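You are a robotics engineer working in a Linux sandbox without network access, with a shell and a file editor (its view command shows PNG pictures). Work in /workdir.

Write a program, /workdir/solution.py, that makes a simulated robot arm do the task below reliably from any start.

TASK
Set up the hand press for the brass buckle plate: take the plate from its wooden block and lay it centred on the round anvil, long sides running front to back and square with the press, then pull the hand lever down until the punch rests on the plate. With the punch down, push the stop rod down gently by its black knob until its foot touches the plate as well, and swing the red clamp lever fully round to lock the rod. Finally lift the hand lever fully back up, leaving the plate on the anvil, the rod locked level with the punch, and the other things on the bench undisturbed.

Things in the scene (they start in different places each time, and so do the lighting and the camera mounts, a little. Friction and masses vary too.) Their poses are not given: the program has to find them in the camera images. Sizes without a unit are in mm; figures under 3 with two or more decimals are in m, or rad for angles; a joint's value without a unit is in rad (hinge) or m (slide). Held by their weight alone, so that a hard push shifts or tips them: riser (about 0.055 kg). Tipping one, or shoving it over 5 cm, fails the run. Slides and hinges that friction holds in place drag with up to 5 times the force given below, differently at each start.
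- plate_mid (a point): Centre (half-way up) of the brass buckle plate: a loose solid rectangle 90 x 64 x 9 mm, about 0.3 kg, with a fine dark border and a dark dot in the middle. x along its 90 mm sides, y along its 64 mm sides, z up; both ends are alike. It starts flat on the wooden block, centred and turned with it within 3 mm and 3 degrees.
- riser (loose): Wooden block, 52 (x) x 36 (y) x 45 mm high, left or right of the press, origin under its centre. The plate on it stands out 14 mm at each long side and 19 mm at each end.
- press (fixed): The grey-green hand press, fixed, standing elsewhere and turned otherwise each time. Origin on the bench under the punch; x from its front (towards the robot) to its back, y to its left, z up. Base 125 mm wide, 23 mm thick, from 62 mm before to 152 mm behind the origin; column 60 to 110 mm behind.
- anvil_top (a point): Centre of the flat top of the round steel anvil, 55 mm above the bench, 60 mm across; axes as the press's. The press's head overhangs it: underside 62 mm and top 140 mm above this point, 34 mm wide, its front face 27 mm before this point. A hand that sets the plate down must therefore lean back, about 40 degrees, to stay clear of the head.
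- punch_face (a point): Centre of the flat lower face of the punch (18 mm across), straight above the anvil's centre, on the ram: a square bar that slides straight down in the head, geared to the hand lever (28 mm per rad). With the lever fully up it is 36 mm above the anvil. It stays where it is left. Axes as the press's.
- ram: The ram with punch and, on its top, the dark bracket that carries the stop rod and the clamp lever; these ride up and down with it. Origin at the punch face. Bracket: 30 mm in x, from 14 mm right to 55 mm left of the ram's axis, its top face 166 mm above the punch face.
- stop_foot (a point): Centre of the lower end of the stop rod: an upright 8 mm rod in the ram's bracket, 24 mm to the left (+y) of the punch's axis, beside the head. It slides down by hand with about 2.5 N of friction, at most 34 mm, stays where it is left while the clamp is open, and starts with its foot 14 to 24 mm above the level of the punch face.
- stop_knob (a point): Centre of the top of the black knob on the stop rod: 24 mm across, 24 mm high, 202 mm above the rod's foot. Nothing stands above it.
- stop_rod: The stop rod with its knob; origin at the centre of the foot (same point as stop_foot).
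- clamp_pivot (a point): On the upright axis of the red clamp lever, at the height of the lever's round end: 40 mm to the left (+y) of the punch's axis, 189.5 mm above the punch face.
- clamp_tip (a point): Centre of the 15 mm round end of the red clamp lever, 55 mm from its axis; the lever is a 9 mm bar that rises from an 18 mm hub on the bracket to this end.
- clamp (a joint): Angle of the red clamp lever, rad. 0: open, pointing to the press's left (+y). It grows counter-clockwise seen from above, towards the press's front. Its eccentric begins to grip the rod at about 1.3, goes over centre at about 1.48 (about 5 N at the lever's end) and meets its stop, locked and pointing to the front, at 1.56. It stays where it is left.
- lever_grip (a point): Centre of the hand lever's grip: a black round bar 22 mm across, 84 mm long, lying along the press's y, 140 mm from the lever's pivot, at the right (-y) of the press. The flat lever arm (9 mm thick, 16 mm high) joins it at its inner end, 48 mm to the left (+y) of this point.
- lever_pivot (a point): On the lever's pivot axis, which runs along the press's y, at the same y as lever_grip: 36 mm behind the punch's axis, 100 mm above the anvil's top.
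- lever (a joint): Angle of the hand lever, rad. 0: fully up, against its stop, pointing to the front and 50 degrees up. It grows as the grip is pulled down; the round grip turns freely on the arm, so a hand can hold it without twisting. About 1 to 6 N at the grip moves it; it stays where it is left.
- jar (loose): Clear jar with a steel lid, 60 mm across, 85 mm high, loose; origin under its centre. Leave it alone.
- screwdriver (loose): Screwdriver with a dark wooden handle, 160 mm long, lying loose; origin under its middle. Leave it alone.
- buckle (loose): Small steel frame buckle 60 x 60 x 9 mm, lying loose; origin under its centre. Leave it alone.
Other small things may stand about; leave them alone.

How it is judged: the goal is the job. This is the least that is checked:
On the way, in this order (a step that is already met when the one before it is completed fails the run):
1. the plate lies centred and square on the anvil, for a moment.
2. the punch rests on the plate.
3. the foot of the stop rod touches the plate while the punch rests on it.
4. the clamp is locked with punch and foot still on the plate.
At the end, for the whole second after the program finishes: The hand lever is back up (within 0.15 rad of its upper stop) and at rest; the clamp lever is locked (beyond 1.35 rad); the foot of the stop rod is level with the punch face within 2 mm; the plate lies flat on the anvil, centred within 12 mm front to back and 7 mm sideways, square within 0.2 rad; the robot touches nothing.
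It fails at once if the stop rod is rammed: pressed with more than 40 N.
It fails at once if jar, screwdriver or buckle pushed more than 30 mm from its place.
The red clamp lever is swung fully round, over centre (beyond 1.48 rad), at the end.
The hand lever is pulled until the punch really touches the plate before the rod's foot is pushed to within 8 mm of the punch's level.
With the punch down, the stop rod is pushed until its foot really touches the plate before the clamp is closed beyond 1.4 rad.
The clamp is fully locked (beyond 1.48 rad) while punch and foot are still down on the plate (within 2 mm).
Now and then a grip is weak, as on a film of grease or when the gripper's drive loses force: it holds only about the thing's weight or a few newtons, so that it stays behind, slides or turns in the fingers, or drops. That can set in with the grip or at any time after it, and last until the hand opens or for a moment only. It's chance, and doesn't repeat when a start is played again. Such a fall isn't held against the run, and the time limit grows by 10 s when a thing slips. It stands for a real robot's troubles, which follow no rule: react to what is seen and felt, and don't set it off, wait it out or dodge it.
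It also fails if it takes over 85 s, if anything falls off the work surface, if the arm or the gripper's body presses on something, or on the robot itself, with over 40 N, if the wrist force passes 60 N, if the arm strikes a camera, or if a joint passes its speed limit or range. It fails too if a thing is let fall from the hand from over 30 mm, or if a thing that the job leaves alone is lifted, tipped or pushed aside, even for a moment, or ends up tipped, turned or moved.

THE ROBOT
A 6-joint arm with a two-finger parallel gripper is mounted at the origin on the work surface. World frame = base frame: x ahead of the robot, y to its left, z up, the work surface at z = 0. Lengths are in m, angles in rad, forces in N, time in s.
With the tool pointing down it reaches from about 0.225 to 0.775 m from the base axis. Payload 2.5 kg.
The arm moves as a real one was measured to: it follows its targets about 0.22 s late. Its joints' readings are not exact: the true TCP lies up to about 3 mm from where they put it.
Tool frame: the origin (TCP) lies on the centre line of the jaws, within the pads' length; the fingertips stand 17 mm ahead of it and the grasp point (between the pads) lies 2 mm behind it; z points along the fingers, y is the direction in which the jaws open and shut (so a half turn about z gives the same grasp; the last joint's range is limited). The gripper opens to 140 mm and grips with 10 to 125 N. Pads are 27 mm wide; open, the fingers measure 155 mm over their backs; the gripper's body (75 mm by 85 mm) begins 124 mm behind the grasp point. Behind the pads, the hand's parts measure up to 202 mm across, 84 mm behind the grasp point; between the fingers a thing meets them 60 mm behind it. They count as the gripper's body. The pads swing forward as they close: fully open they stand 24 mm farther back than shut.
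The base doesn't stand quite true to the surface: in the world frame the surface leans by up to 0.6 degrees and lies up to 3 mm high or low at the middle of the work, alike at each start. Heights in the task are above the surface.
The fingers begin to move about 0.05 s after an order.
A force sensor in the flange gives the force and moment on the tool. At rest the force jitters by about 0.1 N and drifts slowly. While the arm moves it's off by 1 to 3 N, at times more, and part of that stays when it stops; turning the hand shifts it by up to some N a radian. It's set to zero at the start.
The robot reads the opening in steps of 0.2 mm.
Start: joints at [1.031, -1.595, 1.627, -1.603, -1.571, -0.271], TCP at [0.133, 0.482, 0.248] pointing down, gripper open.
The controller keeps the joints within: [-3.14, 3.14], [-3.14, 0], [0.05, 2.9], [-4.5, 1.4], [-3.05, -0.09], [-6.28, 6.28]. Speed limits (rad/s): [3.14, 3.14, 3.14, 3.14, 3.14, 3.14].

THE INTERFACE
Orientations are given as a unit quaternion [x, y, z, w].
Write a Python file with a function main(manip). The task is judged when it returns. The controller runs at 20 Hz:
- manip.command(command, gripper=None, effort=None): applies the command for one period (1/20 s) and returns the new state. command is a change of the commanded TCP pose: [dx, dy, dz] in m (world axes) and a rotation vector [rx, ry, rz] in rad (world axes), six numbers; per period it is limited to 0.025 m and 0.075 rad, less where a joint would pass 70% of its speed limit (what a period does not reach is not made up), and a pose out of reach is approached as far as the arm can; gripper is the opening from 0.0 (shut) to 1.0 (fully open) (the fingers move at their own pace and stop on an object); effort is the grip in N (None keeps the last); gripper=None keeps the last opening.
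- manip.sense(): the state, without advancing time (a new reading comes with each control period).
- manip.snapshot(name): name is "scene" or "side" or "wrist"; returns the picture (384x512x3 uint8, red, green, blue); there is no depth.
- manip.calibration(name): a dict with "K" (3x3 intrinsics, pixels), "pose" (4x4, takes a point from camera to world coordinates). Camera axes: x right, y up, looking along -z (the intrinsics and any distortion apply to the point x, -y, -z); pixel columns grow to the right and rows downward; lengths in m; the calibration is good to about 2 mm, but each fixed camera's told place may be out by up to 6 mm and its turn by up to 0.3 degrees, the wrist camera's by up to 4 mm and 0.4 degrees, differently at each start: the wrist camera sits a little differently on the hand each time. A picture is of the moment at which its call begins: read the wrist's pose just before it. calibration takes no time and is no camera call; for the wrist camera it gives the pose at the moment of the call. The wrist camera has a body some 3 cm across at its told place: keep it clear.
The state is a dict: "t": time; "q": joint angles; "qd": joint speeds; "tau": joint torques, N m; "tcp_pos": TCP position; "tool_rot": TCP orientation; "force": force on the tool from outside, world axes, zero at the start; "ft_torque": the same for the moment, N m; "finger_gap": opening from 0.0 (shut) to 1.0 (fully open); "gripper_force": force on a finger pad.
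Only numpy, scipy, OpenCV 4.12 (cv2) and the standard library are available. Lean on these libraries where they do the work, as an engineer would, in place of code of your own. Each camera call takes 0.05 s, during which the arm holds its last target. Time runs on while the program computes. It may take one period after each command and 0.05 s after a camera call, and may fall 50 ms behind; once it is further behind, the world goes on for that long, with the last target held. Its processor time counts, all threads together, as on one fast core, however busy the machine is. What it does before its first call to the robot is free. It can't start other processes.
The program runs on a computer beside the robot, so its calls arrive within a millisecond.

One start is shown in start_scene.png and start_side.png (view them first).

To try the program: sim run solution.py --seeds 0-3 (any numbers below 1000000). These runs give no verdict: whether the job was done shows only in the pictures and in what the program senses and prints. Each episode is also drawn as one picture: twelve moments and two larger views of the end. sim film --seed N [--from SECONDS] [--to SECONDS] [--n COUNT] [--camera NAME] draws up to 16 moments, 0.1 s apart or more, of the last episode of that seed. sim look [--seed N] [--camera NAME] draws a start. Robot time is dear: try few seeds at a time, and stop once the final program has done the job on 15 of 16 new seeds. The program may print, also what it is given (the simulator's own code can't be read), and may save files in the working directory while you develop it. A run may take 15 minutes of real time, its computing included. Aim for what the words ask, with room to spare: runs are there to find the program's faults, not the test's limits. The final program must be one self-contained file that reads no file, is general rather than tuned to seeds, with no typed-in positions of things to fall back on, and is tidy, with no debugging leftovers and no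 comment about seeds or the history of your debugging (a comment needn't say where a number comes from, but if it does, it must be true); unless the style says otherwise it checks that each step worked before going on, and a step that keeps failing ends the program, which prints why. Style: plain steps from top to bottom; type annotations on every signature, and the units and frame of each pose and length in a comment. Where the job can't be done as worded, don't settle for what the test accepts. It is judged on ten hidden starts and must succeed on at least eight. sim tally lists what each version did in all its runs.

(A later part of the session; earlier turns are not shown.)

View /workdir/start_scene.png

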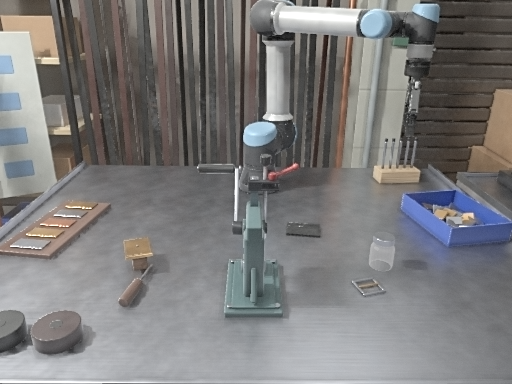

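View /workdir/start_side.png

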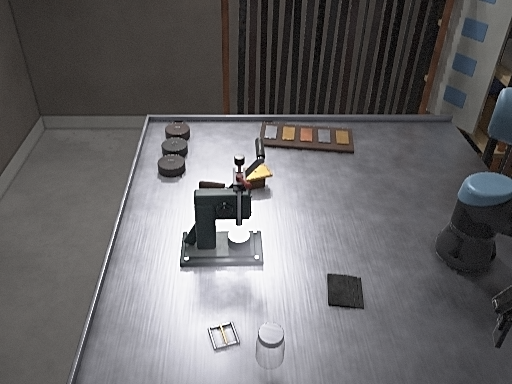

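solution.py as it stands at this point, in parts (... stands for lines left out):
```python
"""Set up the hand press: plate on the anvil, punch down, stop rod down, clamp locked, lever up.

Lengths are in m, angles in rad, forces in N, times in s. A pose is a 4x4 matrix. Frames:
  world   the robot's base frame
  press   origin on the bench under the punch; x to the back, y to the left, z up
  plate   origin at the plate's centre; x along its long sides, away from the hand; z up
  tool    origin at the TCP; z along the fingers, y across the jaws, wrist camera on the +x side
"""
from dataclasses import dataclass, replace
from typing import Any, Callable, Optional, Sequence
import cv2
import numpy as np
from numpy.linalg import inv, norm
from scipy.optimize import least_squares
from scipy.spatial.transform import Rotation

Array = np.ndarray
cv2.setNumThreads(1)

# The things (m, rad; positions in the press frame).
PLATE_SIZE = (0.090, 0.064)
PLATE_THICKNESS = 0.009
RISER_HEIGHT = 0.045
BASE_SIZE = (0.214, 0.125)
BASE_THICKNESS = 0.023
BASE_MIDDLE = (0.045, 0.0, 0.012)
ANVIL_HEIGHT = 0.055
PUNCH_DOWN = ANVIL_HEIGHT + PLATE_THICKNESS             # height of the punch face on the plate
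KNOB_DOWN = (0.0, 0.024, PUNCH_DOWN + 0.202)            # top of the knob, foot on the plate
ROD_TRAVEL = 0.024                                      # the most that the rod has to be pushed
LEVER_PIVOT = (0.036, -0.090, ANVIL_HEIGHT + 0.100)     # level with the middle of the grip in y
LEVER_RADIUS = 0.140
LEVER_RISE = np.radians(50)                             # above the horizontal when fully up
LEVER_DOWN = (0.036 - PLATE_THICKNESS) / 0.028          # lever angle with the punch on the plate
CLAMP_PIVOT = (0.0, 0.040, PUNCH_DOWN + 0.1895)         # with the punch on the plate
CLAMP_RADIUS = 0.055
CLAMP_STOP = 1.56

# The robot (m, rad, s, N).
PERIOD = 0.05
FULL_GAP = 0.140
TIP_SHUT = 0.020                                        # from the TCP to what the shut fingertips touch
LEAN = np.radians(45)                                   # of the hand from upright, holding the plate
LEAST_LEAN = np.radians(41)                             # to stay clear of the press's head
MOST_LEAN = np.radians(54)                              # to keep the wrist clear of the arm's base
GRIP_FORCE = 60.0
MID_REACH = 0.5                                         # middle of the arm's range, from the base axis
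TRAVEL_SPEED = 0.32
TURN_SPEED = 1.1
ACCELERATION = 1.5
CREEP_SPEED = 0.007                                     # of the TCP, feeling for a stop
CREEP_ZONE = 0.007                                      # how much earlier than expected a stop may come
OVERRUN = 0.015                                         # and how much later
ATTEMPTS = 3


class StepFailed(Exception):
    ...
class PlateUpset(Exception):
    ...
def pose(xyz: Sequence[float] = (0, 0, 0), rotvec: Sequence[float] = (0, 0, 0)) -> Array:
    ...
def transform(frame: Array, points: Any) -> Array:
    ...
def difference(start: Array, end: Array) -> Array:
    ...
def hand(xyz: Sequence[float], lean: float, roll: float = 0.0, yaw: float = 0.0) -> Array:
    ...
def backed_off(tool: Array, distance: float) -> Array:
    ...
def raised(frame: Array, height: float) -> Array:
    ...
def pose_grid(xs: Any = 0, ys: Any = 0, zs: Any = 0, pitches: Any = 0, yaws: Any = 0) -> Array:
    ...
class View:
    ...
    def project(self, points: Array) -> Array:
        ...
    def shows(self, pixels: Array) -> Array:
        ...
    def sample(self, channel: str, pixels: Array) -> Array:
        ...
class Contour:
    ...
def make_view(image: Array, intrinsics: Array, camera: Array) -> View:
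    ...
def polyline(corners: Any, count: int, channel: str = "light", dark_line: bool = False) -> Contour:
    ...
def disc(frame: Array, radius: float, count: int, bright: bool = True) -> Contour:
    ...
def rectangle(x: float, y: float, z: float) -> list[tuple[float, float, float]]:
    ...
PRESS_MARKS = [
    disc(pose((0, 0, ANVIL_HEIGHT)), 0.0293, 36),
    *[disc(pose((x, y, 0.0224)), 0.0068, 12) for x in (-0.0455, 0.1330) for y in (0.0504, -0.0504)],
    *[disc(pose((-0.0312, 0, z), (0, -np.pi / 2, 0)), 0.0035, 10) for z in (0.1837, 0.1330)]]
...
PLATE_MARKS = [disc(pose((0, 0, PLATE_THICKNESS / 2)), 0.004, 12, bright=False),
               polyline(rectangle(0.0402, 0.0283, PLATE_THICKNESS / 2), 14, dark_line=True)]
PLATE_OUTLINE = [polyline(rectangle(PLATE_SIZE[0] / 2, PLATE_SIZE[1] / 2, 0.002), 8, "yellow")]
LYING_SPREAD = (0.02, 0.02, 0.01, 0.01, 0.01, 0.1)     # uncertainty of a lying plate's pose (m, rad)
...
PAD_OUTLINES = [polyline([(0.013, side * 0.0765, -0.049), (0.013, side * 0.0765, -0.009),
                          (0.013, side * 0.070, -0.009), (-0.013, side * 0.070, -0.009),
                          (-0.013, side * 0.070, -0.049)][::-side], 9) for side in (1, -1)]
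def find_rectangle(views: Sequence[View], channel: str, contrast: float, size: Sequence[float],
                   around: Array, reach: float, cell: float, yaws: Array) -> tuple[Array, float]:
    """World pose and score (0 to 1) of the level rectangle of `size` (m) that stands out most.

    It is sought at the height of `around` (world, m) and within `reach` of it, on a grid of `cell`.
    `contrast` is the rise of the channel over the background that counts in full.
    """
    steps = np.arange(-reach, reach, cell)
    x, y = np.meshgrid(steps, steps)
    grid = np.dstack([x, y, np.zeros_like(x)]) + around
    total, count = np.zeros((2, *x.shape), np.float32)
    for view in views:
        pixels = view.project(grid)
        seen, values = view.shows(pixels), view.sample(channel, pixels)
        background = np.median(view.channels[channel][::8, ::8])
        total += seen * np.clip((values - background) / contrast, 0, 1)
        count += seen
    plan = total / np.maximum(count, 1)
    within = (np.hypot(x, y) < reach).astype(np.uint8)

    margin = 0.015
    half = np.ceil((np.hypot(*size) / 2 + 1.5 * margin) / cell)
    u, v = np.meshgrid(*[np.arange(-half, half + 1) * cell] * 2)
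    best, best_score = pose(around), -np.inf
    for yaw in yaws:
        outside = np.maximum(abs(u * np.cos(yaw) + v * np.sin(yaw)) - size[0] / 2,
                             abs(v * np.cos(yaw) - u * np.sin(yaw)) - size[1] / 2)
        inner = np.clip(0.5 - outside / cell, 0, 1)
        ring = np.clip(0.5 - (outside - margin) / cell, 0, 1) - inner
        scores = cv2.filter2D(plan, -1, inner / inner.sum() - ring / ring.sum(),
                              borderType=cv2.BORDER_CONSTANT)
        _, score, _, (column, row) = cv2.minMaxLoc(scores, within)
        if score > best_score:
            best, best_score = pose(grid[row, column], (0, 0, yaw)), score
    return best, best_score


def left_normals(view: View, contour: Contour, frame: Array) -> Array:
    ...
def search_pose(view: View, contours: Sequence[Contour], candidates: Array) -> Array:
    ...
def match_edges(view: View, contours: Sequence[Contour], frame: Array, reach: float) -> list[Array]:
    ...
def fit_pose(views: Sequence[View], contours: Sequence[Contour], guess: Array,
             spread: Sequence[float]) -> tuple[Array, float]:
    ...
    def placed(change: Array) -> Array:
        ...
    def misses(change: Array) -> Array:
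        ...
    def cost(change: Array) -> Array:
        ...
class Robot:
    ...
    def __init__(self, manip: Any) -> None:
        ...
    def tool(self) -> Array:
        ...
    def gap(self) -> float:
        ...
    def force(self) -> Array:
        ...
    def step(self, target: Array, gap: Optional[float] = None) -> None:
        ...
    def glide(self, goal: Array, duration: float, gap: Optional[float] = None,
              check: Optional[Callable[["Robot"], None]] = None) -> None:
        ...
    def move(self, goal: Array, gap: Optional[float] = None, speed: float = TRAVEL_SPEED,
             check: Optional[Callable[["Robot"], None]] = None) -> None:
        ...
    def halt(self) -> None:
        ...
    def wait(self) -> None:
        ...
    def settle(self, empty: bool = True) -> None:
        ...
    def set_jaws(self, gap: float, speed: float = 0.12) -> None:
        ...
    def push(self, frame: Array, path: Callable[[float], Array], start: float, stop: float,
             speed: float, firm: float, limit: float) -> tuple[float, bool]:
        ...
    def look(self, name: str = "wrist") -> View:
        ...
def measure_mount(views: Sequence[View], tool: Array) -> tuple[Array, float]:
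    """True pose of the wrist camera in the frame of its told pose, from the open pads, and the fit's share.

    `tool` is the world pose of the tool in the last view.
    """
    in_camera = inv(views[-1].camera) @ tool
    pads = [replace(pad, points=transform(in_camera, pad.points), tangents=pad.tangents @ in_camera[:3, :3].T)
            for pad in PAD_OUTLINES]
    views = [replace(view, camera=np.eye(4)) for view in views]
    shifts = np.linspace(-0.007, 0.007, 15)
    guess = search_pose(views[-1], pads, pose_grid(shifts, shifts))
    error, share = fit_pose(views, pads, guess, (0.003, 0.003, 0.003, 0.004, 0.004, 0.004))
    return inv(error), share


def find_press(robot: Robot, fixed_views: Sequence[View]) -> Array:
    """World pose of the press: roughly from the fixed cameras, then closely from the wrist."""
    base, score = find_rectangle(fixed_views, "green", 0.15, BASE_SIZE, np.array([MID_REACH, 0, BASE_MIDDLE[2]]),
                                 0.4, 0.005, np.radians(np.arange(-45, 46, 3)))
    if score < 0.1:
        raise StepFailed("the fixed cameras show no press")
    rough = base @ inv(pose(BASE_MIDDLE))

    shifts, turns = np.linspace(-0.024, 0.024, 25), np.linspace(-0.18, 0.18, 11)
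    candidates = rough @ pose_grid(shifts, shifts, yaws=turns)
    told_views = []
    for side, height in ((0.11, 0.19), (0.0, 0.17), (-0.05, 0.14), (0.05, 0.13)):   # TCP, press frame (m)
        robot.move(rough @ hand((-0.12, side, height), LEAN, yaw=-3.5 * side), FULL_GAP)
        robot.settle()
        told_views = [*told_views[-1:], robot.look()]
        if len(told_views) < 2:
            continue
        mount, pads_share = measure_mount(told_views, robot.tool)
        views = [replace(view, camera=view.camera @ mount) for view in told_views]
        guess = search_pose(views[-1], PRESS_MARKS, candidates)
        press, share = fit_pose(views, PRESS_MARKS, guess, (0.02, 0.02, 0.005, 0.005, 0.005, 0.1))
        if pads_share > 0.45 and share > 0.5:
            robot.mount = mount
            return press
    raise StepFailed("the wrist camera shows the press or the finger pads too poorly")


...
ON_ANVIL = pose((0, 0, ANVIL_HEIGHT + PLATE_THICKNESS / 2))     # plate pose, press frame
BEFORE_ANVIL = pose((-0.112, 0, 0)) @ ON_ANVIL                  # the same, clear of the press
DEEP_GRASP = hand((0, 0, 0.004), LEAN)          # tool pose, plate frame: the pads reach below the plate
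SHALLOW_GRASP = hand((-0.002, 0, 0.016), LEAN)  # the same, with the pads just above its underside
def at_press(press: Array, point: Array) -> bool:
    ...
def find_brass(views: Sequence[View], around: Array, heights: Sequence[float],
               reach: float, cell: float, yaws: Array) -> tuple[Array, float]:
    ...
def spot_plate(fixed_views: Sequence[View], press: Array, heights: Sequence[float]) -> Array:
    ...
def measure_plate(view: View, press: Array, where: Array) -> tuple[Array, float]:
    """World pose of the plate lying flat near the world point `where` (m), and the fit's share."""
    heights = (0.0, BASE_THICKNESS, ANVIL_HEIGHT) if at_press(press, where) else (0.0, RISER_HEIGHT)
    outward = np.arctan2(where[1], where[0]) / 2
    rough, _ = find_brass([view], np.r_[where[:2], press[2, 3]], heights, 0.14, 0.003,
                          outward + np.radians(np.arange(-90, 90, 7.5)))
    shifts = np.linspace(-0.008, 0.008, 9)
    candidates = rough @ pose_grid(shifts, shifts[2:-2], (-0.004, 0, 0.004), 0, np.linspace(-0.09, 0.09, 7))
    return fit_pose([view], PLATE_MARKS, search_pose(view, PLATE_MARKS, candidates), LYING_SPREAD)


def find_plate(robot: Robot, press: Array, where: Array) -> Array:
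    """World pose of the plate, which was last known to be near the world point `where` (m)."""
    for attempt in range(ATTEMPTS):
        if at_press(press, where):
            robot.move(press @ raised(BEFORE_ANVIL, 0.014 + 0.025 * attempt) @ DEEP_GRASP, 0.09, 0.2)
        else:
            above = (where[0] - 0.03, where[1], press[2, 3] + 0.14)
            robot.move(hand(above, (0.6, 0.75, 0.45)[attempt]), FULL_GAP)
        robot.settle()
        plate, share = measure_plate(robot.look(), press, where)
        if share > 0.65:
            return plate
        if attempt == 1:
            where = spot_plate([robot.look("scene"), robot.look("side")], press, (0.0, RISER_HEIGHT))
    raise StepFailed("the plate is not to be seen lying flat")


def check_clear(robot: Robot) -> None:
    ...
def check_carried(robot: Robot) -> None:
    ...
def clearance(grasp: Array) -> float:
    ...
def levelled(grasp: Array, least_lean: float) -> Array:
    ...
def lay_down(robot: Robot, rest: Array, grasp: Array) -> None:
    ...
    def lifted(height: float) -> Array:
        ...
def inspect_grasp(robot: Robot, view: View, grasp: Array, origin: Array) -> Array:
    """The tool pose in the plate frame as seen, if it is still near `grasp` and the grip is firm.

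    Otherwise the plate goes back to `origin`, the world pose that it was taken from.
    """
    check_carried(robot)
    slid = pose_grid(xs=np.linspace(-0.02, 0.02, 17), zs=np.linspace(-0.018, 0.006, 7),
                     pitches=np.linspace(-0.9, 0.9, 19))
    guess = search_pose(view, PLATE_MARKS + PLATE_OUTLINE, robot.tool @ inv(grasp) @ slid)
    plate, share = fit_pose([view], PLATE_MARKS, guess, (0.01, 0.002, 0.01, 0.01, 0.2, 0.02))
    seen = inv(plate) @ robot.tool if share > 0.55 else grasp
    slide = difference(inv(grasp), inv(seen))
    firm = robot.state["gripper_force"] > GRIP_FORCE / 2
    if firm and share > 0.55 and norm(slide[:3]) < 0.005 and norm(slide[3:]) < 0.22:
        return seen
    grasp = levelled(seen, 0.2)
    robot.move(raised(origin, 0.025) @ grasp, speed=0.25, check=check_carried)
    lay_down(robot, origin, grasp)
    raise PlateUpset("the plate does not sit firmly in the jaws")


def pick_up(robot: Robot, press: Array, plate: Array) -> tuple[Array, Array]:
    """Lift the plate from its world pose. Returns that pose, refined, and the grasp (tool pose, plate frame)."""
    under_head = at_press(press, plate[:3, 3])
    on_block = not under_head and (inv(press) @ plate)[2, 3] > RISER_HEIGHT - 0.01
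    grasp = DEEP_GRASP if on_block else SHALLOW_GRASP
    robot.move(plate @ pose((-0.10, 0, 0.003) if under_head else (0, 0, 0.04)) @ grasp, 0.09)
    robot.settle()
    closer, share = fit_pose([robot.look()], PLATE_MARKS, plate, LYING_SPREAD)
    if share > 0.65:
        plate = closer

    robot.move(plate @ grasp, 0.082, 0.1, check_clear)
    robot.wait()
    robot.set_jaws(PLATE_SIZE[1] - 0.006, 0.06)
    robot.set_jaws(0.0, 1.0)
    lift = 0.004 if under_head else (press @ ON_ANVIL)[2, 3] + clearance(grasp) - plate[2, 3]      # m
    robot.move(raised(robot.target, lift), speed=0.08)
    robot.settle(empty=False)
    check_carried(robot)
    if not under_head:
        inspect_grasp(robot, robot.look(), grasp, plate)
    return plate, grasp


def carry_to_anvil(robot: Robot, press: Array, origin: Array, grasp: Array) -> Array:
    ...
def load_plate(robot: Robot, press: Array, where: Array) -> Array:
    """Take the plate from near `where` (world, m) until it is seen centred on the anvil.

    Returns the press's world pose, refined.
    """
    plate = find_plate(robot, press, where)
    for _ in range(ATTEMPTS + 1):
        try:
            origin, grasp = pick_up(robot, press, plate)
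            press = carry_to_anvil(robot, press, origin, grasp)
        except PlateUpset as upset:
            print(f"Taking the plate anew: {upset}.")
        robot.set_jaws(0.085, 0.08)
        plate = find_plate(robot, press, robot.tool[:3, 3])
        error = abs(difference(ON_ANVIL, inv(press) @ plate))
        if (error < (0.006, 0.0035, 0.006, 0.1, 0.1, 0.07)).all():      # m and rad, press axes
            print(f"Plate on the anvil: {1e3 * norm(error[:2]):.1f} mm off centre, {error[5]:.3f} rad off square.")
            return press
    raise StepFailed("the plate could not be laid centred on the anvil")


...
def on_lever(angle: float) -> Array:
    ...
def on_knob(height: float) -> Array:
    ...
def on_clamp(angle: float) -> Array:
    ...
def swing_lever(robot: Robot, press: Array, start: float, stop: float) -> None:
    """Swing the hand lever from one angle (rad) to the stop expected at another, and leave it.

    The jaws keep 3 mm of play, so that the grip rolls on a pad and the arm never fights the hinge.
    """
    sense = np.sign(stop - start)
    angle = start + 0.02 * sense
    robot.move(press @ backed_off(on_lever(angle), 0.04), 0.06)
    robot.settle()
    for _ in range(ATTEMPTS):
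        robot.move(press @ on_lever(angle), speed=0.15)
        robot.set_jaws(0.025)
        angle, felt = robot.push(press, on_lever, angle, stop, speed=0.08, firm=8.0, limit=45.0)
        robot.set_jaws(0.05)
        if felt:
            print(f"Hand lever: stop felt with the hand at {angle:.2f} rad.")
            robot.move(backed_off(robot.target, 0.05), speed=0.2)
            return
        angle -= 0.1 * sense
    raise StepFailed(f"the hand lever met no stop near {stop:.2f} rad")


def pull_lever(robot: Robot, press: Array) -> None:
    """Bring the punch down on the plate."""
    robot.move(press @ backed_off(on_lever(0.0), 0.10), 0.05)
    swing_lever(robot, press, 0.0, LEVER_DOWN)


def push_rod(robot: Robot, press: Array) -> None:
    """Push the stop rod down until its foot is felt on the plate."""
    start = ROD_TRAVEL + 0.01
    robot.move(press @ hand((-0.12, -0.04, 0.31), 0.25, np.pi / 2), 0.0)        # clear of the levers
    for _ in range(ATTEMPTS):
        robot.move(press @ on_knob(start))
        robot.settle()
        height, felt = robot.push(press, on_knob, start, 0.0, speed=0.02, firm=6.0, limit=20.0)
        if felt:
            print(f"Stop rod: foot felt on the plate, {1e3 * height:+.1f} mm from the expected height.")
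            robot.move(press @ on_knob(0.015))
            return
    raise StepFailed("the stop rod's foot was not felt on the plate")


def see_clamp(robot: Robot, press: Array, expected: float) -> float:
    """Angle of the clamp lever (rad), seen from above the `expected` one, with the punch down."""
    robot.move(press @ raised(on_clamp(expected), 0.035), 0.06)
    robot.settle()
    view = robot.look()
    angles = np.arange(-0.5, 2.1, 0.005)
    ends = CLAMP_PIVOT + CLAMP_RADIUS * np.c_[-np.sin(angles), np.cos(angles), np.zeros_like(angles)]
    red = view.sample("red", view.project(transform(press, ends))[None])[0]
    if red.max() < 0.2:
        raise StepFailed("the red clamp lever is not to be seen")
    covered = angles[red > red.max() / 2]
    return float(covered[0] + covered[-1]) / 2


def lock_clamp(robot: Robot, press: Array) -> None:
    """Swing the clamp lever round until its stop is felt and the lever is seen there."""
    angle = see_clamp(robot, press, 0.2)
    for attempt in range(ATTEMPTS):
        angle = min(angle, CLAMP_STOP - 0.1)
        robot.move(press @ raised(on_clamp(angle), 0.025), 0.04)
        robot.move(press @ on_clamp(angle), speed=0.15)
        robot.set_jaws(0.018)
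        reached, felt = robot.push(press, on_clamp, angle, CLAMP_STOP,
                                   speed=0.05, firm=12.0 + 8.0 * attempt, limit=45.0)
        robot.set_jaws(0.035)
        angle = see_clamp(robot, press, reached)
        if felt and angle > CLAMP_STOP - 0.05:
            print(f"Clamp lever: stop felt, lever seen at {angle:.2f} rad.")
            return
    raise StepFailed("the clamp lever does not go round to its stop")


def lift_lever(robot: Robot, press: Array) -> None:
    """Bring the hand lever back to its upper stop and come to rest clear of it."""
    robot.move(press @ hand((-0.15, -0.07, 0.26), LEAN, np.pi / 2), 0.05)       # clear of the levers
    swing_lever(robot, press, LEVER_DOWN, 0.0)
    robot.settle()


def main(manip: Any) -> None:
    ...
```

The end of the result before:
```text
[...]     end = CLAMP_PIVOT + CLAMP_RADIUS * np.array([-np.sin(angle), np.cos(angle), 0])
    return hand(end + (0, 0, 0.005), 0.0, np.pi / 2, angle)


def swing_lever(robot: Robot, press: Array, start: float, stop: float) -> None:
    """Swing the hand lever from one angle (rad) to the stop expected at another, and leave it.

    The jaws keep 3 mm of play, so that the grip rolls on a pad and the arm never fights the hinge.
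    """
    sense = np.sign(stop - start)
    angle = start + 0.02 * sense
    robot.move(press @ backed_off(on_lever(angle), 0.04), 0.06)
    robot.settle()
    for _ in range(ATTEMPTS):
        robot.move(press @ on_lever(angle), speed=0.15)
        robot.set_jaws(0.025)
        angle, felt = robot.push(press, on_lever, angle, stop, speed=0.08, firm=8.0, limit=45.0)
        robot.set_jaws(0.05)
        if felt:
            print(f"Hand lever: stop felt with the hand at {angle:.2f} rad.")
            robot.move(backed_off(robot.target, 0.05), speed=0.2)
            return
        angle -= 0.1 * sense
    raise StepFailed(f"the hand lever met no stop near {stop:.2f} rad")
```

```bash
cd /workdir; python3 - <<'E'
s=open('solution.py').read()
def r(a,b):
    global s
    assert s.count(a)==1,a
    s=s.replace(a,b)
r("# The things (m, rad; positions in the press frame).","# The things (m, rad; positions and heights in the press frame).")
r("FULL_GAP = 0.140\n","FULL_GAP = 0.140                                        # opening of the jaws\n")
r("""TRAVEL_SPEED = 0.32
TURN_SPEED = 1.1
ACCELERATION = 1.5
CREEP_SPEED = 0.007                                     # of the TCP, feeling for a stop""","""TRAVEL_SPEED = 0.32                                     # m/s
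TURN_SPEED = 1.1                                        # rad/s
ACCELERATION = 1.5                                      # m/s^2
CREEP_SPEED = 0.007                                     # m/s, feeling for a stop""")
r("    margin = 0.015\n","    margin = 0.015      # m: the rectangle is compared with a ring of this width around it\n")
r("""    shifts = np.linspace(-0.007, 0.007, 15)
""","""    shifts = np.linspace(-0.007, 0.007, 15)     # m, camera frame
""")
r("np.linspace(-0.18, 0.18, 11)\n","np.linspace(-0.18, 0.18, 11)    # m and rad, press frame\n")
r("    shifts = np.linspace(-0.008, 0.008, 9)\n","    shifts = np.linspace(-0.008, 0.008, 9)      # m, plate frame\n")
r("press[2, 3] + 0.14)\n","press[2, 3] + 0.14)     # TCP, world frame (m)\n")
r("pitches=np.linspace(-0.9, 0.9, 19))\n","pitches=np.linspace(-0.9, 0.9, 19))                        # m and rad, plate frame\n")
r("""    robot.move(plate @ pose((-0.10, 0, 0.003) if under_head else (0, 0, 0.04)) @ grasp, 0.09)
""","""    stand_off = (-0.10, 0, 0.003) if under_head else (0, 0, 0.04)               # m, plate frame
    robot.move(plate @ pose(stand_off) @ grasp, gap=0.09)
""")
r("robot.move(plate @ grasp, 0.082, 0.1, check_clear)","robot.move(plate @ grasp, gap=0.082, speed=0.1, check=check_clear)")
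r("""    robot.set_jaws(PLATE_SIZE[1] - 0.006, 0.06)
    robot.set_jaws(0.0, 1.0)""","""    robot.set_jaws(PLATE_SIZE[1] - 0.006, speed=0.06)       # meet the plate gently, then grip
    robot.set_jaws(0.0, speed=1.0)""")
r("robot.set_jaws(0.085, 0.08)","robot.set_jaws(0.085, speed=0.08)")
r("@ DEEP_GRASP, 0.09, 0.2)","@ DEEP_GRASP, gap=0.09, speed=0.2)")
r("backed_off(on_lever(angle), 0.04), 0.06)","backed_off(on_lever(angle), 0.04), gap=0.06)")
r("backed_off(on_lever(0.0), 0.10), 0.05)","backed_off(on_lever(0.0), 0.10), gap=0.05)")
r("""    start = ROD_TRAVEL + 0.01
    robot.move(press @ hand((-0.12, -0.04, 0.31), 0.25, np.pi / 2), 0.0)        # clear of the levers""","""    start = ROD_TRAVEL + 0.01       # m above the knob's final height
    robot.move(press @ hand((-0.12, -0.04, 0.31), 0.25, np.pi / 2), gap=0.0)    # press frame (m), clear of both levers""")
r("np.pi / 2), 0.05)       # clear of the levers","np.pi / 2), gap=0.05)   # press frame (m), clear of both levers")
r("raised(on_clamp(expected), 0.035), 0.06)","raised(on_clamp(expected), 0.035), gap=0.06)")
r("raised(on_clamp(angle), 0.025), 0.04)","raised(on_clamp(angle), 0.025), gap=0.04)")
r("Lengths are in m, angles in rad, forces in N, times in s. A pose is a 4x4 matrix. Frames:","Lengths are in m, angles in rad, forces in N, times in s. A pose is a 4x4 matrix; `a @ b` is pose b,\ngiven in frame a. The arguments `press` and `plate` are the world poses of those frames. Frames:")
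r("""def pull_lever(robot: Robot, press: Array) -> None:
    \"\"\"Bring the punch down on the plate.\"\"\"
""","""def pull_lever(robot: Robot, press: Array) -> None:
    \"\"\"Bring the punch down on the plate, coming at the lever from 0.1 m in front of and above it.\"\"\"
""")
open('solution.py','w').write(s)
E
awk 'length>120' solution.py; python3 -m pyflakes solution.py 2>/dev/null; sim run solution.py --seeds 100-103
```

```text
seed 100: ran (52.28 s, 0.43 s of it while the program computed)
  peaks (forces smoothed over 0.04 s; joint_speed as a share of its limit): {'wrist_N': 15.29, 'joint_speed': 0.59}
  printed:
    Plate on the anvil: 0.2 mm off centre, 0.000 rad off square.
    Hand lever: stop felt with the hand at 0.98 rad.
    Stop rod: foot felt on the plate, -0.0 mm from the expected height.
    Clamp lever: stop felt, lever seen at 1.57 rad.
    Hand lever: stop felt with the hand at -0.04 rad.
    The press is set up.
seed 101: ran (52.32 s, 0.47 s of it while the program computed)
  peaks (forces smoothed over 0.04 s; joint_speed as a share of its limit): {'wrist_N': 15.79, 'joint_speed': 0.49}
  printed:
    Plate on the anvil: 0.7 mm off centre, 0.001 rad off square.
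    Hand lever: stop felt with the hand at 0.98 rad.
    Stop rod: foot felt on the plate, -0.1 mm from the expected height.
    Clamp lever: stop felt, lever seen at 1.56 rad.
    Hand lever: stop felt with the hand at -0.04 rad.
    The press is set up.
seed 102: ran (53.38 s, 0.47 s of it while the program computed)
  peaks (forces smoothed over 0.04 s; joint_speed as a share of its limit): {'wrist_N': 16.92, 'joint_speed': 0.5}
  printed:
    Plate on the anvil: 0.7 mm off centre, 0.001 rad off square.
    Hand lever: stop felt with the hand at 0.98 rad.
    Stop rod: foot felt on the plate, +0.0 mm from the expected height.
    Clamp lever: stop felt, lever seen at 1.58 rad.
    Hand lever: stop felt with the hand at -0.04 rad.
    The press is set up.
seed 103: ran (53.19 s, 0.44 s of it while the program computed)
  peaks (forces smoothed over 0.04 s; joint_speed as a share of its limit): {'wrist_N': 16.08, 'joint_speed': 0.52}
  printed:
    Plate on the anvil: 0.5 mm off centre, 0.001 rad off square.
    Hand lever: stop felt with the hand at 0.98 rad.
    Stop rod: foot felt on the plate, -0.1 mm from the expected height.
    Clamp lever: stop felt, lever seen at 1.56 rad.
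    Hand lever: stop felt with the hand at -0.04 rad.
    The press is set up.
seed 100 drawn, picture: /workdir/pics/film_39_100.png
seed 101 drawn, picture: /workdir/pics/film_39_101.png
seed 102 drawn, picture: /workdir/pics/film_39_102.png
seed 103 drawn, picture: /workdir/pics/film_39_103.png
4 run
```

View /workdir/pics/film_39_102.png

```bash
cd /workdir; sim run solution.py --seeds 104-109 | grep -v drawn
```

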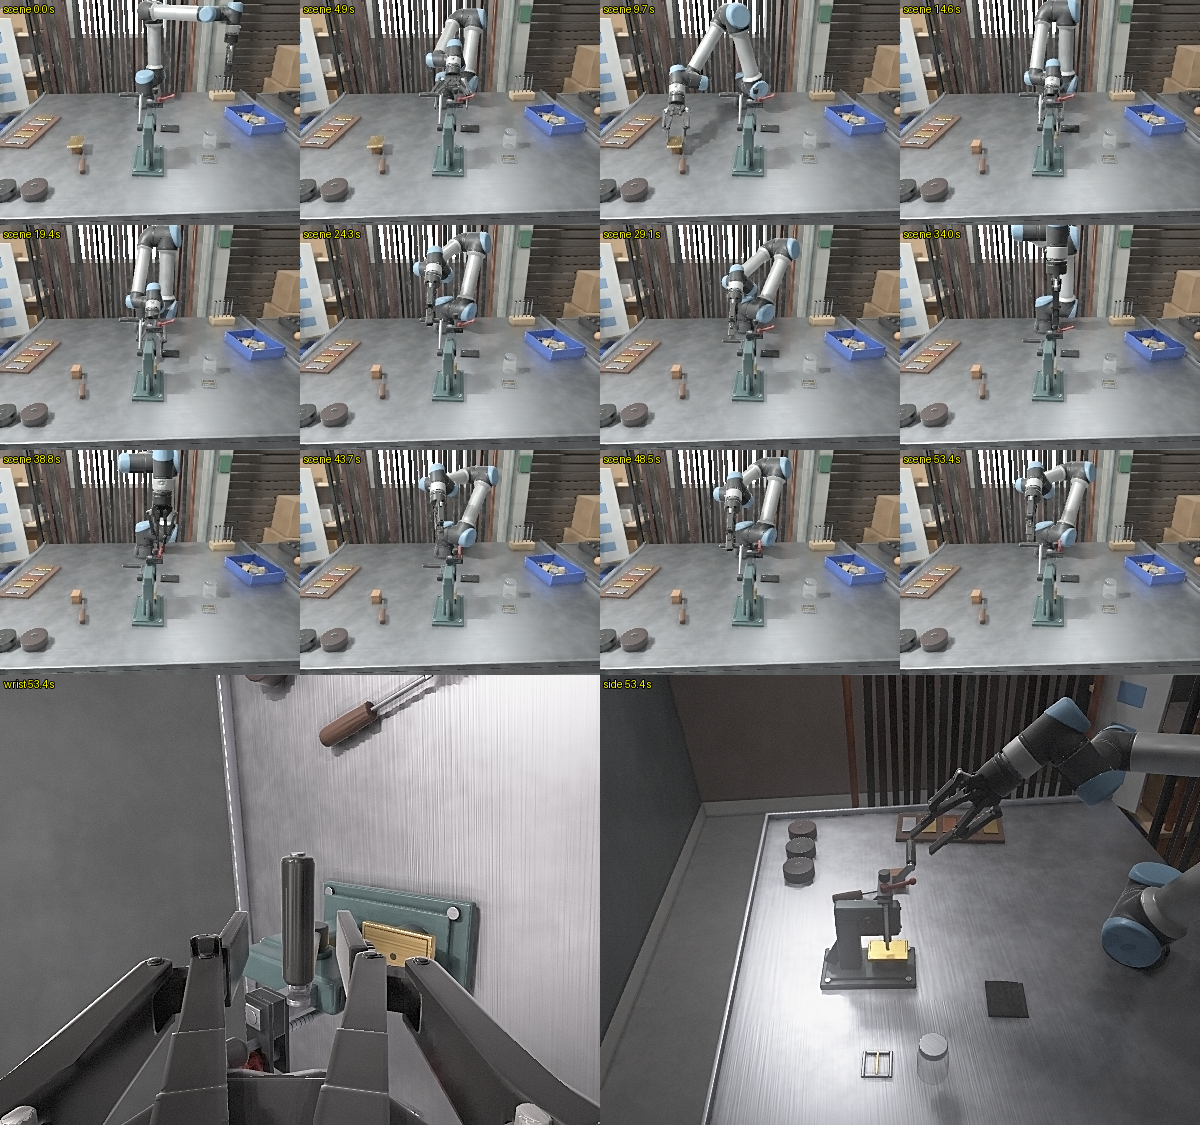

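```text
seed 104: ran (52.66 s, 0.56 s of it while the program computed)
  peaks (forces smoothed over 0.04 s; joint_speed as a share of its limit): {'wrist_N': 17.06, 'joint_speed': 0.58}
  printed:
    Plate on the anvil: 0.7 mm off centre, 0.003 rad off square.
    Hand lever: stop felt with the hand at 0.98 rad.
    Stop rod: foot felt on the plate, -0.4 mm from the expected height.
    Clamp lever: stop felt, lever seen at 1.57 rad.
    Hand lever: stop felt with the hand at -0.04 rad.
    The press is set up.
seed 105: ran (53.2 s, 0.55 s of it while the program computed)
  peaks (forces smoothed over 0.04 s; joint_speed as a share of its limit): {'wrist_N': 16.89, 'joint_speed': 0.53}
  printed:
    Plate on the anvil: 0.4 mm off centre, 0.001 rad off square.
    Hand lever: stop felt with the hand at 0.98 rad.
    Stop rod: foot felt on the plate, -0.3 mm from the expected height.
    Clamp lever: stop felt, lever seen at 1.56 rad.
    Hand lever: stop felt with the hand at -0.04 rad.
    The press is set up.
seed 106: ran (52.95 s, 0.5 s of it while the program computed)
  peaks (forces smoothed over 0.04 s; joint_speed as a share of its limit): {'wrist_N': 16.56, 'joint_speed': 0.5}
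  printed:
    Plate on the anvil: 1.5 mm off centre, 0.003 rad off square.
    Hand lever: stop felt with the hand at 0.98 rad.
    Stop rod: foot felt on the plate, -0.4 mm from the expected height.
    Clamp lever: stop felt, lever seen at 1.57 rad.
    Hand lever: stop felt with the hand at -0.04 rad.
    The press is set up.
seed 107: ran (60.7 s, 0.55 s of it while the program computed)
  peaks (forces smoothed over 0.04 s; joint_speed as a share of its limit): {'wrist_N': 16.71, 'joint_speed': 0.49}
  printed:
    Taking the plate anew: the plate does not sit firmly in the jaws.
    Plate on the anvil: 0.4 mm off centre, 0.002 rad off square.
    Hand lever: stop felt with the hand at 0.98 rad.
    Stop rod: foot felt on the plate, -0.7 mm from the expected height.
    Clamp lever: stop felt, lever seen at 1.55 rad.
    Hand lever: stop felt with the hand at -0.04 rad.
    The press is set up.
seed 108: ran (52.66 s, 0.31 s of it while the program computed)
  peaks (forces smoothed over 0.04 s; joint_speed as a share of its limit): {'wrist_N': 17.47, 'joint_speed': 0.54}
  printed:
    Plate on the anvil: 0.5 mm off centre, 0.003 rad off square.
    Hand lever: stop felt with the hand at 0.98 rad.
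    Stop rod: foot felt on the plate, -0.2 mm from the expected height.
    Clamp lever: stop felt, lever seen at 1.56 rad.
    Hand lever: stop felt with the hand at -0.04 rad.
    The press is set up.
seed 109: ran (52.14 s, 0.24 s of it while the program computed)
  peaks (forces smoothed over 0.04 s; joint_speed as a share of its limit): {'wrist_N': 16.9, 'joint_speed': 0.54}
  printed:
    Plate on the anvil: 0.2 mm off centre, 0.003 rad off square.
    Hand lever: stop felt with the hand at 0.98 rad.
    Stop rod: foot felt on the plate, -0.6 mm from the expected height.
    Clamp lever: stop felt, lever seen at 1.58 rad.
    Hand lever: stop felt with the hand at -0.04 rad.
    The press is set up.
6 run
```

```bash
cd /workdir; sim run solution.py --seeds 110-115 | grep -v drawn; python3 - <<'E'
import cv2,glob,numpy as np
a=[];b=[]
for s in range(100,116):
    im=cv2.imread(glob.glob('pics/film_*_%d.png'%s)[0])
    a.append(cv2.resize(im[800:1100,760:1060],(380,380),interpolation=cv2.INTER_CUBIC))
    first=im[100:215,20:280]; last=im[550:665,920:1180]
    b.append(cv2.resize(np.vstack([first,last]),None,fx=1.5,fy=1.5,interpolation=cv2.INTER_CUBIC))
for n,x in (('m',a),('m1',b)): cv2.imwrite('dev/%s.png'%n,np.vstack([np.hstack(x[i:i+4]) for i in range(0,16,4)]))
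E
sim tally
```

View /workdir/dev/m.png

View /workdir/dev/m1.png

```text
seed 110: ran (52.96 s, 0.51 s of it while the program computed)
  peaks (forces smoothed over 0.04 s; joint_speed as a share of its limit): {'wrist_N': 16.75, 'joint_speed': 0.52}
  printed:
    Plate on the anvil: 0.2 mm off centre, 0.002 rad off square.
    Hand lever: stop felt with the hand at 0.98 rad.
    Stop rod: foot felt on the plate, -0.8 mm from the expected height.
    Clamp lever: stop felt, lever seen at 1.56 rad.
    Hand lever: stop felt with the hand at -0.04 rad.
    The press is set up.
seed 111: ran (53.43 s, 0.42 s of it while the program computed)
  peaks (forces smoothed over 0.04 s; joint_speed as a share of its limit): {'wrist_N': 16.56, 'joint_speed': 0.55}
  printed:
    Plate on the anvil: 0.4 mm off centre, 0.002 rad off square.
    Hand lever: stop felt with the hand at 0.98 rad.
    Stop rod: foot felt on the plate, -1.3 mm from the expected height.
    Clamp lever: stop felt, lever seen at 1.55 rad.
    Hand lever: stop felt with the hand at -0.04 rad.
    The press is set up.
seed 112: ran (52.22 s, 0.27 s of it while the program computed)
  peaks (forces smoothed over 0.04 s; joint_speed as a share of its limit): {'wrist_N': 16.02, 'joint_speed': 0.55}
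  printed:
    Plate on the anvil: 3.0 mm off centre, 0.005 rad off square.
    Hand lever: stop felt with the hand at 0.99 rad.
    Stop rod: foot felt on the plate, -0.8 mm from the expected height.
    Clamp lever: stop felt, lever seen at 1.59 rad.
    Hand lever: stop felt with the hand at -0.04 rad.
    The press is set up.
seed 113: ran (53.46 s, 0.56 s of it while the program computed)
  peaks (forces smoothed over 0.04 s; joint_speed as a share of its limit): {'wrist_N': 16.18, 'joint_speed': 0.56}
  printed:
    Plate on the anvil: 0.6 mm off centre, 0.000 rad off square.
    Hand lever: stop felt with the hand at 0.99 rad.
    Stop rod: foot felt on the plate, -0.8 mm from the expected height.
    Clamp lever: stop felt, lever seen at 1.56 rad.
    Hand lever: stop felt with the hand at -0.04 rad.
    The press is set up.
seed 114: ran (53.48 s, 0.48 s of it while the program computed)
  peaks (forces smoothed over 0.04 s; joint_speed as a share of its limit): {'wrist_N': 15.71, 'joint_speed': 0.51}
  printed:
    Plate on the anvil: 0.7 mm off centre, 0.000 rad off square.
    Hand lever: stop felt with the hand at 0.98 rad.
    Stop rod: foot felt on the plate, -0.5 mm from the expected height.
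    Clamp lever: stop felt, lever seen at 1.56 rad.
    Hand lever: stop felt with the hand at -0.04 rad.
    The press is set up.
seed 115: ran (54.27 s, 0.52 s of it while the program computed)
  peaks (forces smoothed over 0.04 s; joint_speed as a share of its limit): {'wrist_N': 16.56, 'joint_speed': 0.48}
  printed:
    Plate on the anvil: 0.6 mm off centre, 0.000 rad off square.
    Hand lever: stop felt with the hand at 0.98 rad.
    Stop rod: foot felt on the plate, -1.2 mm from the expected height.
    Clamp lever: stop felt, lever seen at 1.55 rad.
    Hand lever: stop felt with the hand at -0.04 rad.
    The press is set up.
6 run
version 1, dev/p0.py: 1 runs, on seeds 0; peak wrist force 0 N, highest fall 0 mm, largest shift of a thing to be left alone 0 mm
version 2, dev/p1.py: 2 runs, on seeds 0-1; peak wrist force 1 N, highest fall 0 mm, largest shift of a thing to be left alone 0 mm
version 3, dev/p0.py: 14 runs, on seeds 2-15; peak wrist force 0 N, highest fall 0 mm, largest shift of a thing to be left alone 0 mm
version 4, dev/run.py: 1 runs, on seeds 0; peak wrist force 16 N, highest fall 0 mm, largest shift of a thing to be left alone 0 mm
version 5, dev/run.py: 7 runs, on seeds 1-6; peak wrist force 17 N, highest fall 50 mm, largest shift of a thing to be left alone 0 mm
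version 6, dev/probe.py: 1 runs, on seeds 3; peak wrist force 42 N, highest fall 0 mm, largest shift of a thing to be left alone 0 mm
version 7, dev/run.py: 3 runs, on seeds 6-8; peak wrist force 28 N, highest fall 16 mm, largest shift of a thing to be left alone 0 mm
version 8, dev/run.py: 6 runs, on seeds 6,9,12-15; peak wrist force 68 N, highest fall 12 mm, largest shift of a thing to be left alone 0 mm
version 9, solution.py as it stands: 16 runs, on seeds 100-115; peak wrist force 18 N, highest fall 0 mm, largest shift of a thing to be left alone 0 mm
```

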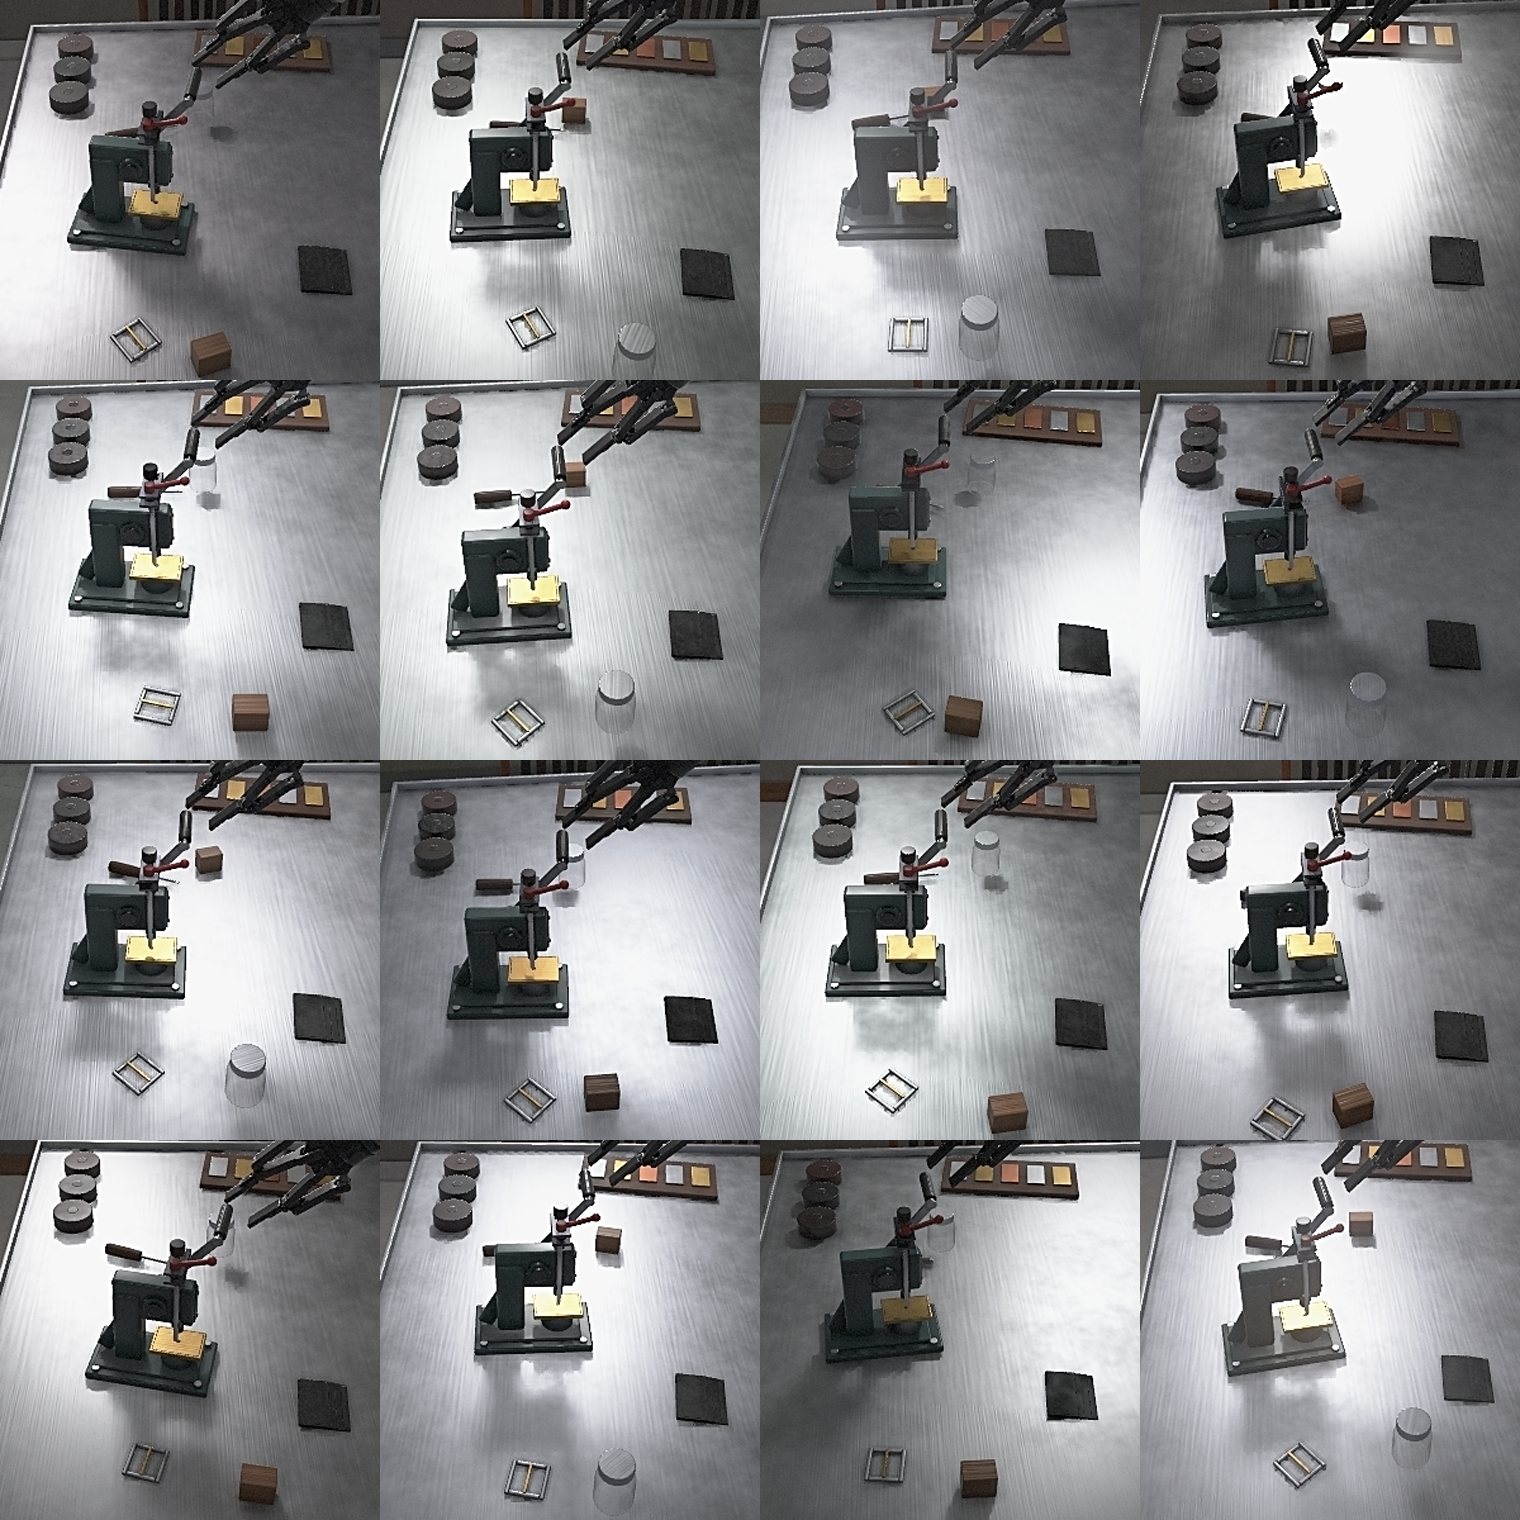

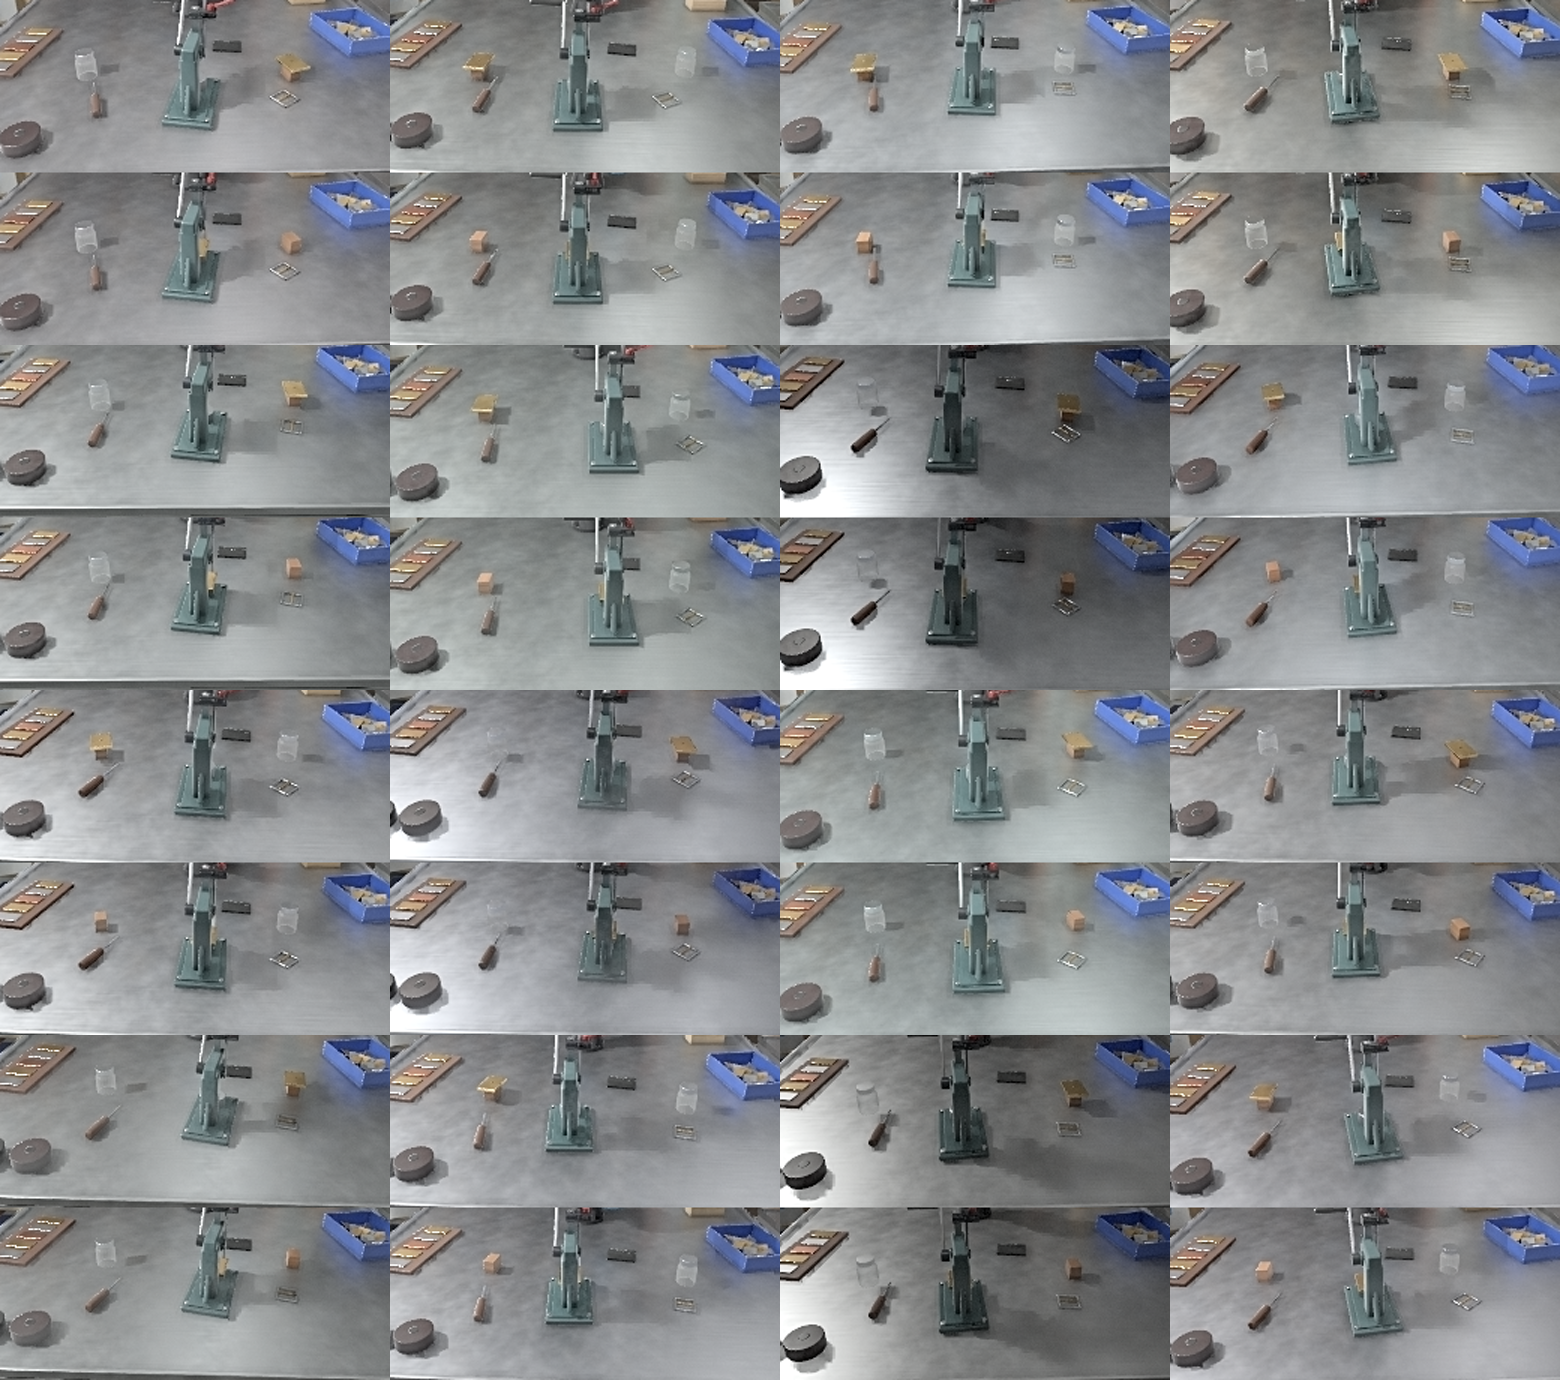

